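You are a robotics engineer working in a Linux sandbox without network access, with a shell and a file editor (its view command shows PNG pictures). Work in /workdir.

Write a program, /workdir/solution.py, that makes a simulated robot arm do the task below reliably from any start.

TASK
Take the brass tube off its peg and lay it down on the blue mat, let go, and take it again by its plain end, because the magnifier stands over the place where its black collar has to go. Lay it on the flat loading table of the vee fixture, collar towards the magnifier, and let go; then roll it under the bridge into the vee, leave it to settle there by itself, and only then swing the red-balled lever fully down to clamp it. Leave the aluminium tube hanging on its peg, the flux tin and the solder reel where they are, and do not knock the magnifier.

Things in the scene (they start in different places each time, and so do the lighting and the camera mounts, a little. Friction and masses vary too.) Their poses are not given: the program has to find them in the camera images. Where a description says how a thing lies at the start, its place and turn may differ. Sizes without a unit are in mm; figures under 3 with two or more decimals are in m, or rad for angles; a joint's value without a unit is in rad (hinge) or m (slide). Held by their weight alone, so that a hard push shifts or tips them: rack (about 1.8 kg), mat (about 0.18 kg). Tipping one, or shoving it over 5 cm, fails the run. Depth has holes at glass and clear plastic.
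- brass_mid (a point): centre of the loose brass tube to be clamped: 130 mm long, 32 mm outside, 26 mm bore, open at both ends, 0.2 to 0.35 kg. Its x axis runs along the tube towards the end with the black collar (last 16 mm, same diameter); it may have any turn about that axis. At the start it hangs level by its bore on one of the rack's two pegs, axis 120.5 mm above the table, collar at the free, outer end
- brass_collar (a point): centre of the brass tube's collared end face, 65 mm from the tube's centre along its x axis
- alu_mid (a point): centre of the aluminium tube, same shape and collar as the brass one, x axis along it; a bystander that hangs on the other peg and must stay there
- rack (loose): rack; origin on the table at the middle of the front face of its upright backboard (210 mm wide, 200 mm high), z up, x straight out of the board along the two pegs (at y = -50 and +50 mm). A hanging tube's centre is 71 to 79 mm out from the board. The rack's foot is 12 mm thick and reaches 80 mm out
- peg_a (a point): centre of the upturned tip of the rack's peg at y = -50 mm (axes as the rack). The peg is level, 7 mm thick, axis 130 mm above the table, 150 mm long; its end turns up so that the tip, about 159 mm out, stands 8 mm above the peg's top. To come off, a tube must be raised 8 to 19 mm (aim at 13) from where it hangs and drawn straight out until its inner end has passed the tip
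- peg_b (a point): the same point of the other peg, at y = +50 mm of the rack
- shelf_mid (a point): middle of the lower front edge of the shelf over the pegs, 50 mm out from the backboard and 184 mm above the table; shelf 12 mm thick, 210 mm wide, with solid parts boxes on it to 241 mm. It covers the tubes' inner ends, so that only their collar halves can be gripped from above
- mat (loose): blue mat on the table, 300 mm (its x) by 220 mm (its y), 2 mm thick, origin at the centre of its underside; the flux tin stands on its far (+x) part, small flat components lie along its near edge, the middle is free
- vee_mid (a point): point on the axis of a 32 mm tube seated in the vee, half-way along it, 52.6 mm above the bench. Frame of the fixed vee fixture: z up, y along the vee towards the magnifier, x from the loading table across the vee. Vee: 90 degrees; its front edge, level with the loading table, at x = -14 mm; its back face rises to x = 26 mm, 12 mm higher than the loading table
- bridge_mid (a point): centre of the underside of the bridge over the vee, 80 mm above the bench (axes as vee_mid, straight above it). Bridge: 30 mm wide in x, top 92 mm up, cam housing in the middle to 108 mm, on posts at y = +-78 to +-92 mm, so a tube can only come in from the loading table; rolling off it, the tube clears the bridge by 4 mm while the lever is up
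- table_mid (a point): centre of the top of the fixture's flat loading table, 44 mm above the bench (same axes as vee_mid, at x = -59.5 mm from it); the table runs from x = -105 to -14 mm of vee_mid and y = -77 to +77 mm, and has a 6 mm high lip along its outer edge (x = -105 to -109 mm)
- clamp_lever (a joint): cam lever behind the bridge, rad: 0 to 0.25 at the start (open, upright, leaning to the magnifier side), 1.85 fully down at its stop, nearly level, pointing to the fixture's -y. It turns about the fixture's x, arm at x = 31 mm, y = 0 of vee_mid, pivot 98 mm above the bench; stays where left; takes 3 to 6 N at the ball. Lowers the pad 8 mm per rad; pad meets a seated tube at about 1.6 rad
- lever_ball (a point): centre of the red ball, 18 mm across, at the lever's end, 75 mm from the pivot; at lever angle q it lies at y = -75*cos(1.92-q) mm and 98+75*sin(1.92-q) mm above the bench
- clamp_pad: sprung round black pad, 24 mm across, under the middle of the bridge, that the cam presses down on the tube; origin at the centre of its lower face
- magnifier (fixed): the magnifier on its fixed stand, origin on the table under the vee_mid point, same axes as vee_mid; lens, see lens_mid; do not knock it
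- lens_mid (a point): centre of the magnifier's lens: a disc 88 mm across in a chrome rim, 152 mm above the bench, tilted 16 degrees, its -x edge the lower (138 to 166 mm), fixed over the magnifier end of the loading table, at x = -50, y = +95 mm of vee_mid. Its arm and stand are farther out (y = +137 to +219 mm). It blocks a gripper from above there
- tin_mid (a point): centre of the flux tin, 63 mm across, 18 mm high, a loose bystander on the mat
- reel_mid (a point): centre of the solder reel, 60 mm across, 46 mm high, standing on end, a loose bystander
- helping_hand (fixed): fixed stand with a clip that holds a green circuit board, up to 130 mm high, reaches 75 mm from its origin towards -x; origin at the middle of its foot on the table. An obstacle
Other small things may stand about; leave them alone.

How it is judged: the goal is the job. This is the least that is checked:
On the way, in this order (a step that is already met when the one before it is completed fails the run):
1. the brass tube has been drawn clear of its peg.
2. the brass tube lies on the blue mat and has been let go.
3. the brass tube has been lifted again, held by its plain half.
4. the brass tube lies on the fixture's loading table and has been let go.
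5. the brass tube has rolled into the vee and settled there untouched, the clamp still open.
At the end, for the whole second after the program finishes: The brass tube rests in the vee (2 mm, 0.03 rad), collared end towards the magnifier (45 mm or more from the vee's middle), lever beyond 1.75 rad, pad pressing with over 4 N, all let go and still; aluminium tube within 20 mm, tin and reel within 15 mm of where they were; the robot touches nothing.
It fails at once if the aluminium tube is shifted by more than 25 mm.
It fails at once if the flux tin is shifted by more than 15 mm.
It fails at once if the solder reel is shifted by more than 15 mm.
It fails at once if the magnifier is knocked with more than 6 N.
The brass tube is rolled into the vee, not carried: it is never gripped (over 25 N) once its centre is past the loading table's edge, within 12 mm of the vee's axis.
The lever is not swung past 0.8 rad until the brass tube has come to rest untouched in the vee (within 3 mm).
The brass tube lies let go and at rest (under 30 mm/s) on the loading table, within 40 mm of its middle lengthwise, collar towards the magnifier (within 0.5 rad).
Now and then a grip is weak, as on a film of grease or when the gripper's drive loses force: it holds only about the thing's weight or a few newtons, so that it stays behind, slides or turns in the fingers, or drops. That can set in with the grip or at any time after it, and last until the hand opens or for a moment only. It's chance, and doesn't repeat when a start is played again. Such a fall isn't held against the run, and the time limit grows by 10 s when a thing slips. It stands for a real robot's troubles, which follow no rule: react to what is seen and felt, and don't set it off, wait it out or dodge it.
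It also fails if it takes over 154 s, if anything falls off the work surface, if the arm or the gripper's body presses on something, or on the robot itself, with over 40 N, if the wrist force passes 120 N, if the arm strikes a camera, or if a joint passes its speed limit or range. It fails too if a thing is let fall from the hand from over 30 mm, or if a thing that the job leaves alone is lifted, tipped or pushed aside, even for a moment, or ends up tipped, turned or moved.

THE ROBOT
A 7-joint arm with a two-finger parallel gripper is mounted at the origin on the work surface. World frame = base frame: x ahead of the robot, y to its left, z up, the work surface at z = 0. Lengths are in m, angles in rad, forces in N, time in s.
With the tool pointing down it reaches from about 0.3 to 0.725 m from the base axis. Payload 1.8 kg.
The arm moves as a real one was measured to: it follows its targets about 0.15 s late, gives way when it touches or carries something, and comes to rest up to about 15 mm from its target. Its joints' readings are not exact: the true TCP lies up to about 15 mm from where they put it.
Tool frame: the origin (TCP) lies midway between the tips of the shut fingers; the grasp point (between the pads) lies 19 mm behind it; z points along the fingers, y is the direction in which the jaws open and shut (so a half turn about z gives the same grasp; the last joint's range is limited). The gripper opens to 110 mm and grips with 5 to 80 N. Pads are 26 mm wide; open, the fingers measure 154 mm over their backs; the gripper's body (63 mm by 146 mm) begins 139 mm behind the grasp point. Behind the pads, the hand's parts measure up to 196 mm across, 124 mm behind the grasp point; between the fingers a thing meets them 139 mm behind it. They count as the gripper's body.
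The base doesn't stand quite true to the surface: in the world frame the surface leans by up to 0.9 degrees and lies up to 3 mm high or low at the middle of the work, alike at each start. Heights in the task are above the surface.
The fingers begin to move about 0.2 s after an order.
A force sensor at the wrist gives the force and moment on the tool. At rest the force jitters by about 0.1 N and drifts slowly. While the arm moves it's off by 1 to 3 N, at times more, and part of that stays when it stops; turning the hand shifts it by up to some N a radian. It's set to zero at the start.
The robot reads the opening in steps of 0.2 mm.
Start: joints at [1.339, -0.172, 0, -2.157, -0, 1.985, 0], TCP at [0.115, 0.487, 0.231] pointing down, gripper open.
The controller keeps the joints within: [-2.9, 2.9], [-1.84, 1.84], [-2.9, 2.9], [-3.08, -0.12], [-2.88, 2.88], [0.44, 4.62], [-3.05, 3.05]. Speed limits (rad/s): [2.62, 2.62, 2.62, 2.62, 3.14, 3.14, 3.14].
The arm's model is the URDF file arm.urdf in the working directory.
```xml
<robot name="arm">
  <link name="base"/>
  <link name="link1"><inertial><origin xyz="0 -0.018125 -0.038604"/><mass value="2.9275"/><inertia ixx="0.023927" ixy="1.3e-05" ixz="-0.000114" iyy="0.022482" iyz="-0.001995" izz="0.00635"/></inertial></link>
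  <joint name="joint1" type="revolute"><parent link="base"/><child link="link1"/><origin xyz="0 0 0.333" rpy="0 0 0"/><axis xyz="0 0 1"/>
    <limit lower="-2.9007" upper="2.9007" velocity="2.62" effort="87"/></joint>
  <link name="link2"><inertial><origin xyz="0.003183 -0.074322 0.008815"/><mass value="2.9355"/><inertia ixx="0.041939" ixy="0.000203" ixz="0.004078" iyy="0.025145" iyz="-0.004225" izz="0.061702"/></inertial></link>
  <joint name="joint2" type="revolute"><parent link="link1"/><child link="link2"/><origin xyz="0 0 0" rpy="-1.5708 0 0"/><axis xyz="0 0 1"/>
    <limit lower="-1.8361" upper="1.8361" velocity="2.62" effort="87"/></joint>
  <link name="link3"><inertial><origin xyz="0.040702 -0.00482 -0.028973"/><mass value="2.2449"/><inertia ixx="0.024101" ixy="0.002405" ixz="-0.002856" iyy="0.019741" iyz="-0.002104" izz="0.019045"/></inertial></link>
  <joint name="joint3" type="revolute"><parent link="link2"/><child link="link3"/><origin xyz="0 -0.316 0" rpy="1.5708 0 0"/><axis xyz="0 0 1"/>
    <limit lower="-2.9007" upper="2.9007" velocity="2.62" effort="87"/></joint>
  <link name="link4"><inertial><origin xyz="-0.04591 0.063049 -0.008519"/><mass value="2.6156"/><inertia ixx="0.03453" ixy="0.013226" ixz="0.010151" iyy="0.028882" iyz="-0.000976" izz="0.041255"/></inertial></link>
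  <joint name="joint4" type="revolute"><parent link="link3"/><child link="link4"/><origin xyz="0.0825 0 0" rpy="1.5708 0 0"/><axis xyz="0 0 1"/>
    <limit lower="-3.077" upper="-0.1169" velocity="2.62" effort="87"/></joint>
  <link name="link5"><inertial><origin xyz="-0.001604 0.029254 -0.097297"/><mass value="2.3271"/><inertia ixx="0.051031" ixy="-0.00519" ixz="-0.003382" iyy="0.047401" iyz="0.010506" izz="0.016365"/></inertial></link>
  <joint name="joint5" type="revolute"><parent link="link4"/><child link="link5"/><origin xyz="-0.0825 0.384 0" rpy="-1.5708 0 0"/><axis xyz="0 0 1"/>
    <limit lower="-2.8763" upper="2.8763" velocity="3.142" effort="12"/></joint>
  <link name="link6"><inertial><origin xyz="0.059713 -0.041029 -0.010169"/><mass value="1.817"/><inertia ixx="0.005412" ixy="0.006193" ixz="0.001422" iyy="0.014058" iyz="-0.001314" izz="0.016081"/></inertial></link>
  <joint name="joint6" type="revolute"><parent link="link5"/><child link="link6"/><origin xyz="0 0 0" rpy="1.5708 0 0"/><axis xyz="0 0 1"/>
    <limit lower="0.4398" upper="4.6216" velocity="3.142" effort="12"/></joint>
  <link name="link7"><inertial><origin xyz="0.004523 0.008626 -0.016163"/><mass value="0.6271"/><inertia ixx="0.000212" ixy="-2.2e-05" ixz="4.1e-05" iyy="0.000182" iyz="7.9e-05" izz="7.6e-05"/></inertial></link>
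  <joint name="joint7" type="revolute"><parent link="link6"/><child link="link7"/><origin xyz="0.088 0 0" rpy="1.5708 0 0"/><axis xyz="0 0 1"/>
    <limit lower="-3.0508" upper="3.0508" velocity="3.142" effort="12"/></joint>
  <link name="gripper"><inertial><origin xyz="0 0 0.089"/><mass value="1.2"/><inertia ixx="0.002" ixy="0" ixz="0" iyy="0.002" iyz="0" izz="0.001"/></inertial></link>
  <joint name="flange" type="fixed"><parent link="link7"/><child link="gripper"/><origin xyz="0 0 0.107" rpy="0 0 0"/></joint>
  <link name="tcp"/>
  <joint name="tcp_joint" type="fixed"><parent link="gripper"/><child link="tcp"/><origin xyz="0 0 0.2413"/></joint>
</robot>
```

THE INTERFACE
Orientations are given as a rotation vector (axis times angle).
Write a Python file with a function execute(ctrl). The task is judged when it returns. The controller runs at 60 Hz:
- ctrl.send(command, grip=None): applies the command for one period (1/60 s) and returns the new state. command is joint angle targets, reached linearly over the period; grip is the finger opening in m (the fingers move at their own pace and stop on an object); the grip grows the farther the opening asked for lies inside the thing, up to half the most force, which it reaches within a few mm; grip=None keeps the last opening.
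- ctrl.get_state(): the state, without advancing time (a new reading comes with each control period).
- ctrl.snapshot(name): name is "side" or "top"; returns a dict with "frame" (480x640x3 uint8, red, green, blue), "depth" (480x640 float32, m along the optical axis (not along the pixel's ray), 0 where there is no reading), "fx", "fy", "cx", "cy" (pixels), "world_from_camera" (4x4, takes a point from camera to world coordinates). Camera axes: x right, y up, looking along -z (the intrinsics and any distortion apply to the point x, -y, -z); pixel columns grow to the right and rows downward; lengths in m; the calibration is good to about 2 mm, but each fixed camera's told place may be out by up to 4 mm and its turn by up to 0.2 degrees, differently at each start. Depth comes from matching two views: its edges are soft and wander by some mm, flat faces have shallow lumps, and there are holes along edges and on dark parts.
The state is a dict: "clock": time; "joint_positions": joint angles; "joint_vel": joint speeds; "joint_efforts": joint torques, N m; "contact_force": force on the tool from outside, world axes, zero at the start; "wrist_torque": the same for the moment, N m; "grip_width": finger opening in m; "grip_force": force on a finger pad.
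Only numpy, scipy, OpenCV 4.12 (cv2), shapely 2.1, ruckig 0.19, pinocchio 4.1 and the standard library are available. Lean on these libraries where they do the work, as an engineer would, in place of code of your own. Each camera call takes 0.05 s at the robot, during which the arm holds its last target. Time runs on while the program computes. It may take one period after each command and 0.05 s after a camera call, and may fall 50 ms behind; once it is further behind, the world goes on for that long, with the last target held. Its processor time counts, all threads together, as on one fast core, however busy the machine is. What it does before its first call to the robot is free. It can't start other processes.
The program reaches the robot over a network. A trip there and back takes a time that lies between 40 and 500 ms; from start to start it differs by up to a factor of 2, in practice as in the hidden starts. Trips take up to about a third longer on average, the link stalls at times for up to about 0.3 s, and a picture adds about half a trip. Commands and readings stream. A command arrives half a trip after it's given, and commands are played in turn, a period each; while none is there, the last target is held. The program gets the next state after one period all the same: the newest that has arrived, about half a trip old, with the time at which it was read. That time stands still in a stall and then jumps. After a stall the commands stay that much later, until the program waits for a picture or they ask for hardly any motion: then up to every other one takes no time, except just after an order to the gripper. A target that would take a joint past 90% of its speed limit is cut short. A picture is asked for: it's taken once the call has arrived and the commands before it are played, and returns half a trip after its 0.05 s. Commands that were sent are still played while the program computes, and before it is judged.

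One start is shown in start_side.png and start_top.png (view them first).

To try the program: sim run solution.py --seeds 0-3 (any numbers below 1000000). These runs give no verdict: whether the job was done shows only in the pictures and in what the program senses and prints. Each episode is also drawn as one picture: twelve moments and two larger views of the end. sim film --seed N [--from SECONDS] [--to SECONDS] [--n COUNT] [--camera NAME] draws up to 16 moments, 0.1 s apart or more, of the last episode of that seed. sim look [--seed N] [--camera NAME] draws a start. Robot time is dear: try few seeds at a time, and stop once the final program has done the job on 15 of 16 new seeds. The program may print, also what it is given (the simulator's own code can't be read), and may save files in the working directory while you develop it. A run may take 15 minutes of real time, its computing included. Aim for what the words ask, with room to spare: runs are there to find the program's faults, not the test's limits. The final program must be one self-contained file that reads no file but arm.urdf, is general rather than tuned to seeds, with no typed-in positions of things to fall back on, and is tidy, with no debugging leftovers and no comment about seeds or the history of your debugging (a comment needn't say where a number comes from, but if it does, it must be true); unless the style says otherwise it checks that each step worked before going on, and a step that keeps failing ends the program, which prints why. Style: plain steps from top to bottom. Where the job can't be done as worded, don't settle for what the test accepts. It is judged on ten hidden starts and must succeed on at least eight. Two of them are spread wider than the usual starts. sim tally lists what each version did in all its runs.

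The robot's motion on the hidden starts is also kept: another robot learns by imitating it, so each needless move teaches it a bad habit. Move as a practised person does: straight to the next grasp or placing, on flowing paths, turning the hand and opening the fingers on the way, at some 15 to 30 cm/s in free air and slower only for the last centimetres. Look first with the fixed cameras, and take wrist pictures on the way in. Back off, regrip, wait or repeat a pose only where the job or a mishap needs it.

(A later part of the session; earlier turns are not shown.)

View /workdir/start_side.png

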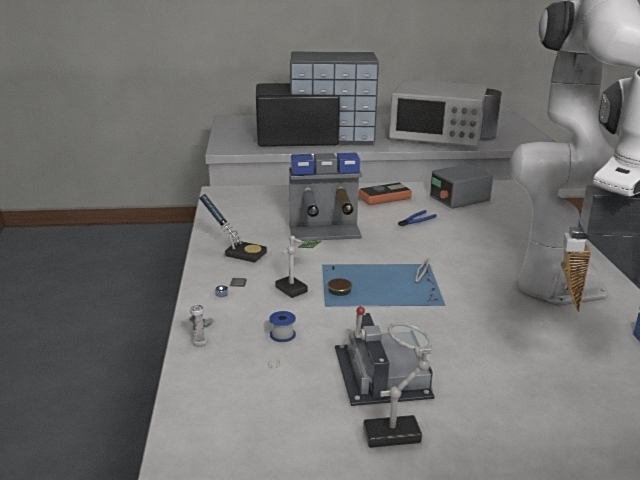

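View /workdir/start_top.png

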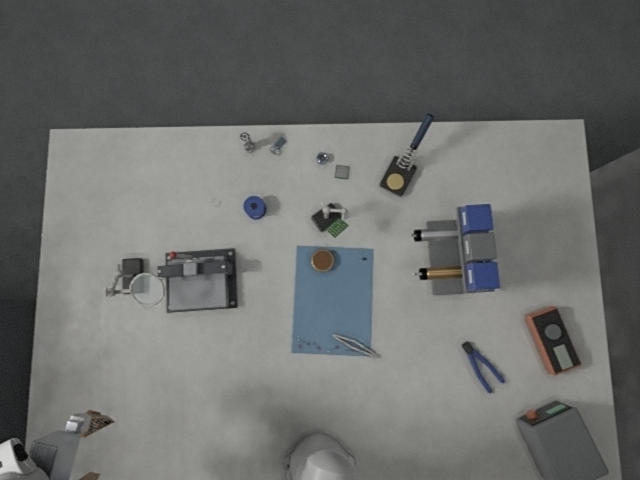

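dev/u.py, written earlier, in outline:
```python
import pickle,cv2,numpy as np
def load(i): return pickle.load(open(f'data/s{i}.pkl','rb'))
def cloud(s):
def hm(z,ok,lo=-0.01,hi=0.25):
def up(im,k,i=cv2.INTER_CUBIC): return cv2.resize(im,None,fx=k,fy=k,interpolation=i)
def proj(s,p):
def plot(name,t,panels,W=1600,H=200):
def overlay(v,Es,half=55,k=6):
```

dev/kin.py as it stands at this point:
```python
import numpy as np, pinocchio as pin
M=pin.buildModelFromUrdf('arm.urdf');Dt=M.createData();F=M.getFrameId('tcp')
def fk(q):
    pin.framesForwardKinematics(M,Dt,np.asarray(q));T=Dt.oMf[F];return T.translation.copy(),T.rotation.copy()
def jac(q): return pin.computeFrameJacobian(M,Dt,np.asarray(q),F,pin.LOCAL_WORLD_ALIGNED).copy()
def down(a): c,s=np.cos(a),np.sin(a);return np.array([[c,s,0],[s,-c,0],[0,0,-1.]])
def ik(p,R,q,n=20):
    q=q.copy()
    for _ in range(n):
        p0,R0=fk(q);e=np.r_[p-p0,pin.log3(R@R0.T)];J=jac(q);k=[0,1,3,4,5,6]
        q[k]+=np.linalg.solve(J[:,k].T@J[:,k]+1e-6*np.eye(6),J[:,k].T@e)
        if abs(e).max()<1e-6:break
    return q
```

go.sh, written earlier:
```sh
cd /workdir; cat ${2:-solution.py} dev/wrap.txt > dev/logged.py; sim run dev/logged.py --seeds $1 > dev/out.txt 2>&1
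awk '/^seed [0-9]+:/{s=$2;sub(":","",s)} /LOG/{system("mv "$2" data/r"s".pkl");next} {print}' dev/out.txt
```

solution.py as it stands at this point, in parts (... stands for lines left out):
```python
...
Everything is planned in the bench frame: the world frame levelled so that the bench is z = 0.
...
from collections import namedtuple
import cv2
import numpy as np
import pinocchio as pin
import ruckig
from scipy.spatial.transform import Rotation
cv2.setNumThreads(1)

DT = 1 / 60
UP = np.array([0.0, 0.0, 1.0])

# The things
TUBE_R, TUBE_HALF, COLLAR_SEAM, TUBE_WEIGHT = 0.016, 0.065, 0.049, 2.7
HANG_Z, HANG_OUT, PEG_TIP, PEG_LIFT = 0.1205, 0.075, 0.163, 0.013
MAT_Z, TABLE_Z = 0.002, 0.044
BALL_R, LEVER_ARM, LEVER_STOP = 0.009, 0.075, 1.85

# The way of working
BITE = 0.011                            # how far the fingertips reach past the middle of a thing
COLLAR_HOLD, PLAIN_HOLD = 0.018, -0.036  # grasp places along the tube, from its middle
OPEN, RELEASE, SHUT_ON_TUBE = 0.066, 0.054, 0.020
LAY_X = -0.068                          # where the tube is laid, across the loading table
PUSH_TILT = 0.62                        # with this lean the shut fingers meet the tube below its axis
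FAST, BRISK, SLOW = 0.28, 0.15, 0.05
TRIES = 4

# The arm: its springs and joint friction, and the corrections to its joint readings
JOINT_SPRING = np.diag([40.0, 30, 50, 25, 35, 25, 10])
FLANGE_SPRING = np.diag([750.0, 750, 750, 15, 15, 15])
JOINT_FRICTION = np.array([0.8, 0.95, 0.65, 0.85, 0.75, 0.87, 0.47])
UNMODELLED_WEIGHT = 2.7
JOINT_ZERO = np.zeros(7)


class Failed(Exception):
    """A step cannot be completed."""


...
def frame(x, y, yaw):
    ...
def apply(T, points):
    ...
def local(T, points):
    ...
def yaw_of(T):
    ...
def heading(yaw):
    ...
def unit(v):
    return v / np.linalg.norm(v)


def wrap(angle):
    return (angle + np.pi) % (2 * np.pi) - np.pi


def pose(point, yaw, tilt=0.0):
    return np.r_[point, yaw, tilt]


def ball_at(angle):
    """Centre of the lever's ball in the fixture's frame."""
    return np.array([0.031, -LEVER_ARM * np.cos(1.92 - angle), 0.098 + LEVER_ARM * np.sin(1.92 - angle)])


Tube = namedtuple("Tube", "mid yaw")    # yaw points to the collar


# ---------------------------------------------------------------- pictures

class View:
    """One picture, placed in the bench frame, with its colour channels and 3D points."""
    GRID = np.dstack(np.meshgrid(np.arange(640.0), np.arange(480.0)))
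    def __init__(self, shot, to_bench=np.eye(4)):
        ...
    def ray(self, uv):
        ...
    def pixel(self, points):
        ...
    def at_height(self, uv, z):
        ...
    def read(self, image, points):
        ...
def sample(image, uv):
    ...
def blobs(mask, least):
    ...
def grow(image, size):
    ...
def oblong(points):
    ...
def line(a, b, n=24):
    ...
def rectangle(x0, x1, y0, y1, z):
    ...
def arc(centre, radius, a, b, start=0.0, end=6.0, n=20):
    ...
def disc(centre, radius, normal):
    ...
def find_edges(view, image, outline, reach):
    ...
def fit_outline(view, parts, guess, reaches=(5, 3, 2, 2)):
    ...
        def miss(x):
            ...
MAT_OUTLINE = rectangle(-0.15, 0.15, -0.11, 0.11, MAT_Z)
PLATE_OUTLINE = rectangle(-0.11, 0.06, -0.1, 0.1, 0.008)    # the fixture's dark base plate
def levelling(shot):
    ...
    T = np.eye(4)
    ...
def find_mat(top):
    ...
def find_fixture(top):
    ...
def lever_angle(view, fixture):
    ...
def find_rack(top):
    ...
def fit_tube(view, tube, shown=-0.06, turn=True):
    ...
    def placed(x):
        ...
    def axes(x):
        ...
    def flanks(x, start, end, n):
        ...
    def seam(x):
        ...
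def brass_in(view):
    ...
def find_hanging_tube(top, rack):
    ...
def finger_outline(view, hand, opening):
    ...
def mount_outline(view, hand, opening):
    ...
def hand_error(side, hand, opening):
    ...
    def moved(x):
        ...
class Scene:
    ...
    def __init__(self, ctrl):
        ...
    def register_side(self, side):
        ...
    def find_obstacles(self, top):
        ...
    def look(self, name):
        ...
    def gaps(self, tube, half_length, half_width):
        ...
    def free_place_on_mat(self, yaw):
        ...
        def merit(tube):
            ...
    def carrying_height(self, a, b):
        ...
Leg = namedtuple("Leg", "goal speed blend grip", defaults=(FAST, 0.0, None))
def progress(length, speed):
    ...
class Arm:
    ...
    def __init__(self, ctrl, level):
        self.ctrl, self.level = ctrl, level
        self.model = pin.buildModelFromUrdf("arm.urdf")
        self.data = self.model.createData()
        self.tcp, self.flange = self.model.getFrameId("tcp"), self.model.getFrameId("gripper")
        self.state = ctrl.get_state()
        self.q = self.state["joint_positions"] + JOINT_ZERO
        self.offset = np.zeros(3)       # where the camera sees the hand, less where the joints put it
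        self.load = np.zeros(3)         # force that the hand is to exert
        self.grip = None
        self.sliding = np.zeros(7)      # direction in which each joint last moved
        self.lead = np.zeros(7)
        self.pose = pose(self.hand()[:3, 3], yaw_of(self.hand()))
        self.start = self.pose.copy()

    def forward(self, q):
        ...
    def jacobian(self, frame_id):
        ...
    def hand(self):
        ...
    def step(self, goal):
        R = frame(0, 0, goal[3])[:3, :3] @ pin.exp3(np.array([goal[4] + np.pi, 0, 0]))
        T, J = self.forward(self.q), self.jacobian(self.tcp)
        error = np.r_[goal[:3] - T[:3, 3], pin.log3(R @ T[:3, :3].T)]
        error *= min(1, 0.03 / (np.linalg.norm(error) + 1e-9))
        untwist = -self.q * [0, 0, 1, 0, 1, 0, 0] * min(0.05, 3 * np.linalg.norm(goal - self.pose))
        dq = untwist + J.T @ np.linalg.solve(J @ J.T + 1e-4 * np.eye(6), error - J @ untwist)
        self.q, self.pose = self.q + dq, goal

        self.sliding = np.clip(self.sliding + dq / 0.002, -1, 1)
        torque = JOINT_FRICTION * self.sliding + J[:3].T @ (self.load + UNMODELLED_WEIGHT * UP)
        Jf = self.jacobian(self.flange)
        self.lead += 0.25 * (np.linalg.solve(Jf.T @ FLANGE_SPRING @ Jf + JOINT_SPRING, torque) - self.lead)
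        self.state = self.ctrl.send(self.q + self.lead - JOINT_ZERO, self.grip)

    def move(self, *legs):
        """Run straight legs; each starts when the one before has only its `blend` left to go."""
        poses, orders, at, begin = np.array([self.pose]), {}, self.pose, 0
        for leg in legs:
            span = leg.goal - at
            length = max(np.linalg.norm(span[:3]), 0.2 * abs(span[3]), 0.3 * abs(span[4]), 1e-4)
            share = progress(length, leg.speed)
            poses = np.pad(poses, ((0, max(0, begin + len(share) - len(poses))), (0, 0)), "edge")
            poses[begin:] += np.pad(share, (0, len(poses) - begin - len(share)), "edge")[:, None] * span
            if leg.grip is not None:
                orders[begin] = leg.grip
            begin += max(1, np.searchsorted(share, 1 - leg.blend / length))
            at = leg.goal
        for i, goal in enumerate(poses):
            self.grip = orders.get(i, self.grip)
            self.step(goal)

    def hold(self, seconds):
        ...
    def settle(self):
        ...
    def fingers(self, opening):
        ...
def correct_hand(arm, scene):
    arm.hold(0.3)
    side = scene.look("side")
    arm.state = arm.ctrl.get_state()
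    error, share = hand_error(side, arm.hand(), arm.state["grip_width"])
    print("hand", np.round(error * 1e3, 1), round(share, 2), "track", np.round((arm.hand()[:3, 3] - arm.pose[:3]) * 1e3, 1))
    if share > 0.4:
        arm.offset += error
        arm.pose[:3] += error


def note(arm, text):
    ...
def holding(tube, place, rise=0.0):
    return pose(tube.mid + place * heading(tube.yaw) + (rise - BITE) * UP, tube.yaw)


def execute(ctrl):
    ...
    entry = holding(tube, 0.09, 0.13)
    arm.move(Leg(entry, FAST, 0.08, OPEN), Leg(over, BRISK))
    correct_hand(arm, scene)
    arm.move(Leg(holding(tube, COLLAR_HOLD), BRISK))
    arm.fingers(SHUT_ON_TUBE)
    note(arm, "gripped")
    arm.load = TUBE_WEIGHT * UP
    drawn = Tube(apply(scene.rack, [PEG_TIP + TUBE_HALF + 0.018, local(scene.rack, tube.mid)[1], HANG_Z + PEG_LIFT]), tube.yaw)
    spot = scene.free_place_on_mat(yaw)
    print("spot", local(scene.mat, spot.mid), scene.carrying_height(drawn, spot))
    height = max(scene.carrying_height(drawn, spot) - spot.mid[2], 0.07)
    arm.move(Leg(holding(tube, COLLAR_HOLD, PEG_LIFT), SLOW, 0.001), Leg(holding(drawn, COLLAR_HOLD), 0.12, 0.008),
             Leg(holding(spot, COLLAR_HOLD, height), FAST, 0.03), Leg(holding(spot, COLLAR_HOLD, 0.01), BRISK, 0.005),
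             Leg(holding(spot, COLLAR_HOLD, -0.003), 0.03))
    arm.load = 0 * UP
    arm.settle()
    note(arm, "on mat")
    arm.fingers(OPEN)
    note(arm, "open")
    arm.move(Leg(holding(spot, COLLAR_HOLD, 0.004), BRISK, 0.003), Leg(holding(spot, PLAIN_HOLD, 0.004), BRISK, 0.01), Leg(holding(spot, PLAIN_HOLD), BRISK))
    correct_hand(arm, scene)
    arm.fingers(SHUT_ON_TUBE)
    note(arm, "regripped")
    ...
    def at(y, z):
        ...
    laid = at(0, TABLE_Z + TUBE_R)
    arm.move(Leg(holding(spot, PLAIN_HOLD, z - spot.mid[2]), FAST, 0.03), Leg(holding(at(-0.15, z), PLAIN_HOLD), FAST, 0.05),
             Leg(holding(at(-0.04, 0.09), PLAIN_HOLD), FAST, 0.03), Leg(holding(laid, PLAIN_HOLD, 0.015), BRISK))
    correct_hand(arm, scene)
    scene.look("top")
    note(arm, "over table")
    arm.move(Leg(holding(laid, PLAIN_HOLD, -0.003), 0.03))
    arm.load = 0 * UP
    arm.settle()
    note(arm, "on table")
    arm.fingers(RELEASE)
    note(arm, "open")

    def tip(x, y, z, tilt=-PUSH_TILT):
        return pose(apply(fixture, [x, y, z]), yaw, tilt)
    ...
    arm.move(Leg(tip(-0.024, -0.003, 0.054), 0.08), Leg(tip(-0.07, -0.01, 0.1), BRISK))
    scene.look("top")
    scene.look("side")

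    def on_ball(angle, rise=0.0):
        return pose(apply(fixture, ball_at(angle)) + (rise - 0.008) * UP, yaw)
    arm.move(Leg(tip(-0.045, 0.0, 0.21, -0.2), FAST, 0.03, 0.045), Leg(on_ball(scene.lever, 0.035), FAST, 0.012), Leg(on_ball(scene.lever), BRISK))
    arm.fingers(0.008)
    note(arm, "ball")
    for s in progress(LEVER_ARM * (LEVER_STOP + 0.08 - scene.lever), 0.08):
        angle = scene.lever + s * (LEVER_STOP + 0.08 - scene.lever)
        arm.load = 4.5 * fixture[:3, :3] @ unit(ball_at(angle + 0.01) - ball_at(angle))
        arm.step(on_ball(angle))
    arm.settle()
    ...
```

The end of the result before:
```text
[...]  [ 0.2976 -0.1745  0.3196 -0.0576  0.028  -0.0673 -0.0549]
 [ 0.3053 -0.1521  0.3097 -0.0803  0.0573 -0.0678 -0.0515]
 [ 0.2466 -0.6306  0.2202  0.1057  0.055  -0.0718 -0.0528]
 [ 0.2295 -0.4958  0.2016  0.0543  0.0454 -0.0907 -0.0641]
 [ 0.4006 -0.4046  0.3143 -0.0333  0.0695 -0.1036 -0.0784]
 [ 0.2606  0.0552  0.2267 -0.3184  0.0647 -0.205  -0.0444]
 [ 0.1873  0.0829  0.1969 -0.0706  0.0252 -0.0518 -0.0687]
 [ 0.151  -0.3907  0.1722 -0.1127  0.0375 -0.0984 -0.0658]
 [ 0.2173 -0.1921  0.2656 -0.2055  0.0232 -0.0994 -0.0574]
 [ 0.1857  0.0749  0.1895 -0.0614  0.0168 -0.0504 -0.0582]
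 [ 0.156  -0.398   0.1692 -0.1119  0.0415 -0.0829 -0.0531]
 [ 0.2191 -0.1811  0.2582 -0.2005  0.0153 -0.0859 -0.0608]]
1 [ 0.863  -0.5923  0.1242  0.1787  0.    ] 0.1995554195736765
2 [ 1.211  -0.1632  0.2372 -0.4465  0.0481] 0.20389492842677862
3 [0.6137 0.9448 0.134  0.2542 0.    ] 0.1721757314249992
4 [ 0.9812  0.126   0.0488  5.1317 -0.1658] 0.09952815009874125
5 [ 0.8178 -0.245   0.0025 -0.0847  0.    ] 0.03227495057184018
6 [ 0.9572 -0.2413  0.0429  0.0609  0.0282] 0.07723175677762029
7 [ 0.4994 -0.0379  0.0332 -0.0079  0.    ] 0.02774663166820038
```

```bash
cd /workdir; python - <<'E'
s=open('solution.py').read()
s=s.replace('''JOINT_FRICTION = np.array([0.8, 0.95, 0.65, 0.85, 0.75, 0.87, 0.47])
UNMODELLED_WEIGHT = 2.7
''','''JOINT_DAMPER = np.diag([4.0, 6, 5, 5, 3, 2, 1])
FLANGE_DAMPER = np.diag([37.0, 37, 37, 2, 2, 2])
JOINT_FRICTION = np.array([0.8, 1.1, 0.63, 0.92, 0.76, 0.88, 0.47])
EXTRA_WEIGHT = 0.055                    # share by which the arm is heavier than its controller assumes
KD,KM,LP=1,1,.25
''')
s=s.replace('''        torque = JOINT_FRICTION * self.sliding + J[:3].T @ (self.load + UNMODELLED_WEIGHT * UP)
        Jf = self.jacobian(self.flange)
        self.lead += 0.25 *''','''        speed, self.speed = self.speed, dq / DT
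        Jf = self.jacobian(self.flange)
        gravity = pin.computeGeneralizedGravity(self.model, self.data, self.q).copy()
        inertia = pin.rnea(self.model, self.data, self.q, self.speed, (self.speed - speed) / DT) - gravity
        torque = (JOINT_FRICTION * self.sliding + EXTRA_WEIGHT * gravity + J[:3].T @ self.load
                  + KM*inertia + KD*(Jf.T @ FLANGE_DAMPER @ Jf + JOINT_DAMPER) @ self.speed)
        self.lead += LP *''').replace("self.lead = np.zeros(7)","self.lead, self.speed = np.zeros(7), np.zeros(7)")
open('solution.py','w').write(s)
E
cat > dev/model.py <<'E'
from u import *
from kin import *
FL=M.getFrameId('gripper');Fr=np.array([.85,1.2,.68,.98,.8,.93,.5])
class Model:
    def __init__(s,q):s.q=q.copy();s.v=np.zeros(7);s.qc=q.copy();s.t=0;s.f=np.zeros(7);s.hist=[];s.w=0
    def get_state(s):return dict(clock=s.t,joint_positions=s.q.copy(),joint_vel=s.v.copy(),grip_width=.1)
    def send(s,qc,g=None):
        J=pin.computeFrameJacobian(M,Dt,s.q,FL,pin.LOCAL_WORLD_ALIGNED).copy()
        K=J.T@np.diag([750]*3+[15]*3)@J+np.diag([40,30,50,25,35,25,10]);D=J.T@np.diag([37]*3+[2]*3)@J+np.diag([4,6,5,5,3,2,1])
        A=pin.crba(M,Dt,s.q);A=np.triu(A)+np.triu(A,1).T;A=A*1.05+np.diag([.1,.1,.1,.05,.03,.03,.03]);G=pin.computeGeneralizedGravity(M,Dt,s.q).copy();b=.055*G+[-.07,0,0,0,-.12,.07,.05]+pin.nonLinearEffects(M,Dt,s.q,s.v)-G
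        h=1/240;B=np.linalg.inv(A+h*D)
        for k in range(4):
            c=s.qc+(qc-s.qc)*(k+1)/4;v0=B@(A@s.v+h*(K@(c-s.q)-b))
            for _ in range(6):
                for j in range(7):s.f[j]=min(max(s.f[j]-(v0[j]+h*B[j]@s.f)/(h*B[j,j]),-Fr[j]),Fr[j])
            s.v=v0+h*B@s.f;s.q=s.q+h*s.v
        s.qc=qc.copy();s.t+=1/60;s.hist.append(s.q.copy());return s.get_state()
if __name__=='__main__':
    log,shots=pickle.load(open('data/r0.pkl','rb'));m=Model(log[0][2]['joint_positions']);ks={s[3]:s for s in shots}
    for i,l in enumerate(log[:900]):
        m.send(l[0])
        if i+1 in ks:
            for _ in range(25):m.send(l[0])
            print(i,'model',(fk(m.q)[0]-fk(l[3])[0])*1e3,'real',(fk(ks[i+1][2]['joint_positions'])[0]-fk(l[3])[0])*1e3)
    import sys;sys.path.insert(0,'.');import solution as S
    from solution import Leg,pose
    for S.KD,S.KM,S.LP in[(0,0,.25),(0,1,.25),(.5,1,.25),(1,1,.25),(.5,1,.5),(0,1,.5),(.3,.7,.35),(1,1,.6)]:
        m=Model(log[0][2]['joint_positions']);a=S.Arm(m,np.eye(4));P=lambda x,y,z,t=0:pose([x,y,z],1.5,t);E=[];cr=[]
        for legs in([Leg(P(.45,-.18,.24),.28,.08),Leg(P(.45,-.25,.155),.15)],[Leg(P(.45,-.25,.11),.15)],[Leg(P(.45,-.25,.123),.05,.001),Leg(P(.46,-.08,.123),.12)],[Leg(P(.5,-.05,.08),.28,.03),Leg(P(.5,-.05,.02),.15,.005),Leg(P(.5,-.05,.005),.03)],[Leg(P(.5,-.11,.005),.15)],[Leg(P(.5,-.11,.1),.28,.03),Leg(P(.42,.15,.1),.28,.05),Leg(P(.42,.27,.065),.15)],[Leg(P(.39,.3,.09,-.55),.28,.01),Leg(P(.39,.3,.055,-.55),.15)],[Leg(P(.465,.3,.055,-.55),.08)]):
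            ref=[];m.hist=[];st=a.step
            def s2(g):ref.append(g[:3]);st(g)
            a.step=s2;a.move(*legs);a.hold(.4);a.step=st;E.append((a.hand()[:3,3]-a.pose[:3])*1e3)
            from scipy.spatial import cKDTree
            R=np.array(ref);R=np.vstack([R[:-1]+(R[1:]-R[:-1])*k for k in(0,.25,.5,.75)]);cr.append(cKDTree(R).query([fk(q)[0] for q in m.hist])[0].max()*1e3)
        print(S.KD,S.KM,S.LP,'end',np.linalg.norm(E,axis=1).round(1),'cross',np.round(cr,1))
E
python dev/model.py
```

```text
245 model [-0.802  -0.0614 -2.0367] real [-1.2594 -1.9868 -2.8156]
716 model [-0.5654 -2.0633 -0.907 ] real [-0.9229 -2.7907 -1.0669]
0 0 0.25 end [3.9 4.1 2.2 1.3 2.4 3.9 2.1 1.3] cross [7.1 4.5 4.1 6.1 4.2 6.7 7.1 5.2]
0 1 0.25 end [2.4 1.3 1.  1.  0.3 0.6 0.8 0.7] cross [5.8 3.3 1.9 4.7 1.9 4.3 7.5 4.1]
0.5 1 0.25 end [1.4 1.1 1.2 0.9 0.7 1.4 0.4 0.9] cross [3.4 2.5 1.8 3.5 1.8 3.6 5.  2.8]
1 1 0.25 end [3.7 4.  2.2 1.4 2.  3.4 3.3 1.8] cross [3.7 4.1 4.  3.  2.7 6.2 4.6 3.1]
0.5 1 0.5 end [1.6 1.  0.7 0.9 0.4 0.9 0.8 0.8] cross [2.8 2.2 1.3 2.9 1.7 2.6 3.8 2.6]
0 1 0.5 end [2.5 1.6 1.4 0.9 0.7 1.2 0.7 0.7] cross [5.2 3.4 1.8 5.1 1.6 4.2 7.5 4.3]
0.3 0.7 0.35 end [1.9 1.5 1.5 0.9 1.3 1.7 0.6 0.8] cross [4.5 3.1 1.8 4.1 1.6 3.6 5.3 3.5]
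1 1 0.6 end [1.3 1.5 1.2 0.9 0.6 1.5 1.4 0.7] cross [2.3 1.6 1.9 1.8 1.5 3.1 3.  1.6]
```

```bash
cd /workdir; python - <<'E'
s=open('solution.py').read()
def R(a,b):
    global s
    assert a in s,a
    s=s.replace(a,b)
R("KD,KM,LP=1,1,.25\n","");R("KM*inertia + KD*(","inertia + 0.5 * (");R("+= LP *","+= 0.4 *")
R('''def pose(point, yaw, tilt=0.0):
    return np.r_[point, yaw, tilt]''','''def pose(point, yaw, pitch=0.0, tilt=0.0):
    return np.r_[point, yaw, pitch, tilt]


def attitude(yaw, pitch=0.0, tilt=0.0):
    """The tool's axes for a pose's three angles."""
    return pin.rpy.rpyToMatrix(np.pi + tilt, -pitch, yaw)''')
R('''Tube = namedtuple("Tube", "mid yaw")    # yaw points to the collar''','''Tube = namedtuple("Tube", "mid yaw pitch", defaults=(0.0,))     # the angles point to the collar''')
R("R = frame(0, 0, goal[3])[:3, :3] @ pin.exp3(np.array([goal[4] + np.pi, 0, 0]))","R = attitude(*goal[3:])")
R('''            span = leg.goal - at
            length = max(np.linalg.norm(span[:3]), 0.2 * abs(span[3]), 0.3 * abs(span[4]), 1e-4)
            share = progress(length, leg.speed)
''','''            path = np.vstack([at, leg.goal]) - at
            spans = np.diff(path, axis=0)
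            marks = np.cumsum(np.r_[0, np.maximum(np.linalg.norm(spans[:, :3], axis=1),
                                                  (abs(spans[:, 3:]) * [0.2, 0.1, 0.4]).max(axis=1)) + 1e-5])
            length = marks[-1]
            share = progress(length, leg.speed)
''')
R('''            poses[begin:] += np.pad(share, (0, len(poses) - begin - len(share)), "edge")[:, None] * span
''','''            covered = length * np.pad(share, (0, len(poses) - begin - len(share)), "edge")
            poses[begin:] += np.array([np.interp(covered, marks, column) for column in path.T]).T
''')
R("            at = leg.goal\n","            at = at + path[-1]\n")
R('''    return pose(tube.mid + place * heading(tube.yaw) + (rise - BITE) * UP, tube.yaw)
''','''    return pose(tube.mid + attitude(tube.yaw, tube.pitch) @ [place, 0, BITE] + rise * UP, tube.yaw, tube.pitch)


def drawing_path(scene, tube):
    """The raised tube's places from where it hangs until it is clear of the peg.

    If something tall stands in front of the peg, the collar end is tipped up over it, about the
    peg's bend and no more than the bore allows.
    """
    start, y, _ = local(scene.rack, tube.mid)
    p = local(scene.rack, scene.obstacles)
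    ahead = p[(p[:, 0] > PEG_TIP + 0.025) & (p[:, 0] < PEG_TIP + 0.165) & (abs(p[:, 1] - y) < 0.04) & (p[:, 2] > 0.09), 0]
    wanted = min(0.021 / (ahead.min() - 0.01 - PEG_BEND), 0.3) if len(ahead) else 0.0
    path = []
    for out in np.linspace(start, max(start, PEG_TIP + TUBE_HALF + 0.018), 12):
        threaded = max(PEG_BEND - (out - TUBE_HALF), 0.01)
        pitch = min(wanted, 0.0105 / threaded, 2.5 * (out - start))
        path.append(Tube(apply(scene.rack, [out, y, HANG_Z + PEG_LIFT + pitch * (out - PEG_BEND)]), tube.yaw, pitch))
    return path
''')
R("HANG_Z, HANG_OUT, PEG_TIP, PEG_LIFT = 0.1205, 0.075, 0.163, 0.013","HANG_Z, PEG_BEND, PEG_TIP, PEG_LIFT = 0.1205, 0.15, 0.163, 0.013")
a=s.index("    drawn = Tube(apply(scene.rack");b=s.index("    arm.load = 0 * UP")
s=s[:a]+'''    path = drawing_path(scene, tube)
    drawn = path[-1]
    spot = scene.free_place_on_mat(yaw)
    z = max(scene.carrying_height(drawn, spot), 0.07)
    print("spot", local(scene.mat, spot.mid), z, drawn.pitch)
    legs = [Leg(holding(tube, COLLAR_HOLD, PEG_LIFT), SLOW, 0.001), Leg([holding(t, COLLAR_HOLD) for t in path], 0.12, 0.008)]
    if z > drawn.mid[2]:
        legs.append(Leg(holding(drawn._replace(pitch=0), COLLAR_HOLD, z - drawn.mid[2]), BRISK, 0.015))
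    arm.move(*legs, Leg(holding(spot, COLLAR_HOLD, z - spot.mid[2]), FAST, 0.03), Leg(holding(spot, COLLAR_HOLD, 0.01), BRISK, 0.005),
             Leg(holding(spot, COLLAR_HOLD, -0.003), 0.03))
'''+s[b:]
R("return pose(apply(fixture, [x, y, z]), yaw, tilt)","return pose(apply(fixture, [x, y, z]), yaw, tilt=tilt)")
R("PUSH_TILT = 0.62","PUSH_TILT = 0.55")
R('''    arm.move(Leg(tip(-0.045, 0.0, 0.21, -0.2), FAST, 0.03, 0.045), Leg(on_ball(scene.lever, 0.035), FAST, 0.012), Leg(on_ball(scene.lever), BRISK))
''','''    arm.move(Leg(tip(-0.045, 0.0, 0.21, -0.2), FAST, 0.03, 0.045), Leg(on_ball(scene.lever, 0.035), FAST))
    correct_hand(arm, scene)
    arm.move(Leg(on_ball(scene.lever), BRISK))
''')
R('''    arm.hold(0.3)
    side''','''    arm.hold(0.2)
    side''')
R('''        arm.pose[:3] += error
''','''        arm.pose = arm.pose + np.r_[error, 0, 0, 0]
''')
R('''    arm.settle()
    note(arm, "on mat")''','''    arm.hold(.7)
    note(arm, "on mat")''');R('''    arm.settle()
    note(arm, "on table")''','''    arm.hold(.7)
    note(arm, "on table")''')
open('solution.py','w').write(s)
E
sh dev/go.sh 1,2,6,7
```

```text
seed 1: ran (2.55 s, 0.11 s of it while the program computed)
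  peaks (forces smoothed over 0.04 s; joint_speed as a share of its limit): {'wrist_N': 0.05, 'joint_speed': 0.0}
  printed:
    Traceback (most recent call last):
      File "/workdir/dev/logged.py", line 696, in execute
        try:_execute(P())
            ~~~~~~~~^^^^^
      File "/workdir/dev/logged.py", line 598, in execute
        scene = Scene(ctrl)
      File "/workdir/dev/logged.py", line 385, in __init__
        self.hanging = find_hanging_tube(top, self.rack)
                       ~~~~~~~~~~~~~~~~~^^^^^^^^^^^^^^^^
      File "/workdir/dev/logged.py", line 330, in find_hanging_tube
        return fit_tube(top, guess, shown=max(0.05 - mid, -0.06), turn=False)[0]
               ~~~~~~~~^^^^^^^^^^^^^^^^^^^^^^^^^^^^^^^^^^^^^^^^^^^^^^^^^^^^^^
      File "/workdir/dev/logged.py", line 311, in fit_tube
        x, share = fit_outline(view, [(view.orange, 0.06, lambda x: flanks(x, shown, 0.044, 16)),
                   ~~~~~~~~~~~^^^^^^^^^^^^^^^^^^^^^^^^^^^^^^^^^^^^^^^^^^^^^^^^^^^^^^^^^^^^^^^^^^^
      File "/workdir/dev/logged.py", line 197, in fit_outline
        found = [find_edges(view, image / clear, outline(x), reach) for image, clear, outline in parts]
                                                 ~~~~~~~^^^
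      File "/workdir/dev/logged.py", line 311, in <lambda>
        x, share = fit_outline(view, [(view.orange, 0.06, lambda x: flanks(x, shown, 0.044, 16)),
                                                                    ~~~~~~^^^^^^^^^^^^^^^^^^^^^
      File "/workdir/dev/logged.py", line 303, in flanks
        mid, along, across = axes(x)
                             ~~~~^^^
      File "/workdir/dev/logged.py", line 298, in axes
        mid, yaw = placed(x)
        ^^^^^^^^
    ValueError: too many values to unpack (expected 2)
    
seed 2: ran (3.07 s, 0.12 s of it while the program computed)
  peaks (forces smoothed over 0.04 s; joint_speed as a share of its limit): {'wrist_N': 0.05, 'joint_speed': 0.0}
  printed:
    Traceback (most recent call last):
      File "/workdir/dev/logged.py", line 696, in execute
        try:_execute(P())
            ~~~~~~~~^^^^^
      File "/workdir/dev/logged.py", line 598, in execute
        scene = Scene(ctrl)
      File "/workdir/dev/logged.py", line 385, in __init__
        self.hanging = find_hanging_tube(top, self.rack)
                       ~~~~~~~~~~~~~~~~~^^^^^^^^^^^^^^^^
      File "/workdir/dev/logged.py", line 330, in find_hanging_tube
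        return fit_tube(top, guess, shown=max(0.05 - mid, -0.06), turn=False)[0]
               ~~~~~~~~^^^^^^^^^^^^^^^^^^^^^^^^^^^^^^^^^^^^^^^^^^^^^^^^^^^^^^
      File "/workdir/dev/logged.py", line 311, in fit_tube
        x, share = fit_outline(view, [(view.orange, 0.06, lambda x: flanks(x, shown, 0.044, 16)),
                   ~~~~~~~~~~~^^^^^^^^^^^^^^^^^^^^^^^^^^^^^^^^^^^^^^^^^^^^^^^^^^^^^^^^^^^^^^^^^^^
      File "/workdir/dev/logged.py", line 197, in fit_outline
        found = [find_edges(view, image / clear, outline(x), reach) for image, clear, outline in parts]
                                                 ~~~~~~~^^^
      File "/workdir/dev/logged.py", line 311, in <lambda>
        x, share = fit_outline(view, [(view.orange, 0.06, lambda x: flanks(x, shown, 0.044, 16)),
                                                                    ~~~~~~^^^^^^^^^^^^^^^^^^^^^
      File "/workdir/dev/logged.py", line 303, in flanks
        mid, along, across = axes(x)
                             ~~~~^^^
      File "/workdir/dev/logged.py", line 298, in axes
        mid, yaw = placed(x)
        ^^^^^^^^
    ValueError: too many values to unpack (expected 2)
    
seed 6: ran (3.06 s, 0.08 s of it while the program computed)
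  peaks (forces smoothed over 0.04 s; joint_speed as a share of its limit): {'wrist_N': 0.05, 'joint_speed': 0.0}
  printed:
    Traceback (most recent call last):
      File "/workdir/dev/logged.py", line 696, in execute
        try:_execute(P())
            ~~~~~~~~^^^^^
      File "/workdir/dev/logged.py", line 598, in execute
        scene = Scene(ctrl)
      File "/workdir/dev/logged.py", line 385, in __init__
        self.hanging = find_hanging_tube(top, self.rack)
                       ~~~~~~~~~~~~~~~~~^^^^^^^^^^^^^^^^
      File "/workdir/dev/logged.py", line 330, in find_hanging_tube
        return fit_tube(top, guess, shown=max(0.05 - mid, -0.06), turn=False)[0]
               ~~~~~~~~^^^^^^^^^^^^^^^^^^^^^^^^^^^^^^^^^^^^^^^^^^^^^^^^^^^^^^
      File "/workdir/dev/logged.py", line 311, in fit_tube
        x, share = fit_outline(view, [(view.orange, 0.06, lambda x: flanks(x, shown, 0.044, 16)),
                   ~~~~~~~~~~~^^^^^^^^^^^^^^^^^^^^^^^^^^^^^^^^^^^^^^^^^^^^^^^^^^^^^^^^^^^^^^^^^^^
      File "/workdir/dev/logged.py", line 197, in fit_outline
        found = [find_edges(view, image / clear, outline(x), reach) for image, clear, outline in parts]
                                                 ~~~~~~~^^^
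      File "/workdir/dev/logged.py", line 311, in <lambda>
        x, share = fit_outline(view, [(view.orange, 0.06, lambda x: flanks(x, shown, 0.044, 16)),
                                                                    ~~~~~~^^^^^^^^^^^^^^^^^^^^^
      File "/workdir/dev/logged.py", line 303, in flanks
        mid, along, across = axes(x)
                             ~~~~^^^
      File "/workdir/dev/logged.py", line 298, in axes
        mid, yaw = placed(x)
        ^^^^^^^^
    ValueError: too many values to unpack (expected 2)
    
seed 7: ran (2.93 s, 0.1 s of it while the program computed)
  peaks (forces smoothed over 0.04 s; joint_speed as a share of its limit): {'wrist_N': 0.05, 'joint_speed': 0.0}
  printed:
    Traceback (most recent call last):
      File "/workdir/dev/logged.py", line 696, in execute
        try:_execute(P())
            ~~~~~~~~^^^^^
      File "/workdir/dev/logged.py", line 598, in execute
        scene = Scene(ctrl)
      File "/workdir/dev/logged.py", line 385, in __init__
        self.hanging = find_hanging_tube(top, self.rack)
                       ~~~~~~~~~~~~~~~~~^^^^^^^^^^^^^^^^
      File "/workdir/dev/logged.py", line 330, in find_hanging_tube
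        return fit_tube(top, guess, shown=max(0.05 - mid, -0.06), turn=False)[0]
               ~~~~~~~~^^^^^^^^^^^^^^^^^^^^^^^^^^^^^^^^^^^^^^^^^^^^^^^^^^^^^^
      File "/workdir/dev/logged.py", line 311, in fit_tube
        x, share = fit_outline(view, [(view.orange, 0.06, lambda x: flanks(x, shown, 0.044, 16)),
                   ~~~~~~~~~~~^^^^^^^^^^^^^^^^^^^^^^^^^^^^^^^^^^^^^^^^^^^^^^^^^^^^^^^^^^^^^^^^^^^
      File "/workdir/dev/logged.py", line 197, in fit_outline
        found = [find_edges(view, image / clear, outline(x), reach) for image, clear, outline in parts]
                                                 ~~~~~~~^^^
      File "/workdir/dev/logged.py", line 311, in <lambda>
        x, share = fit_outline(view, [(view.orange, 0.06, lambda x: flanks(x, shown, 0.044, 16)),
                                                                    ~~~~~~^^^^^^^^^^^^^^^^^^^^^
      File "/workdir/dev/logged.py", line 303, in flanks
        mid, along, across = axes(x)
                             ~~~~^^^
      File "/workdir/dev/logged.py", line 298, in axes
        mid, yaw = placed(x)
        ^^^^^^^^
    ValueError: too many values to unpack (expected 2)
    
4 run
```

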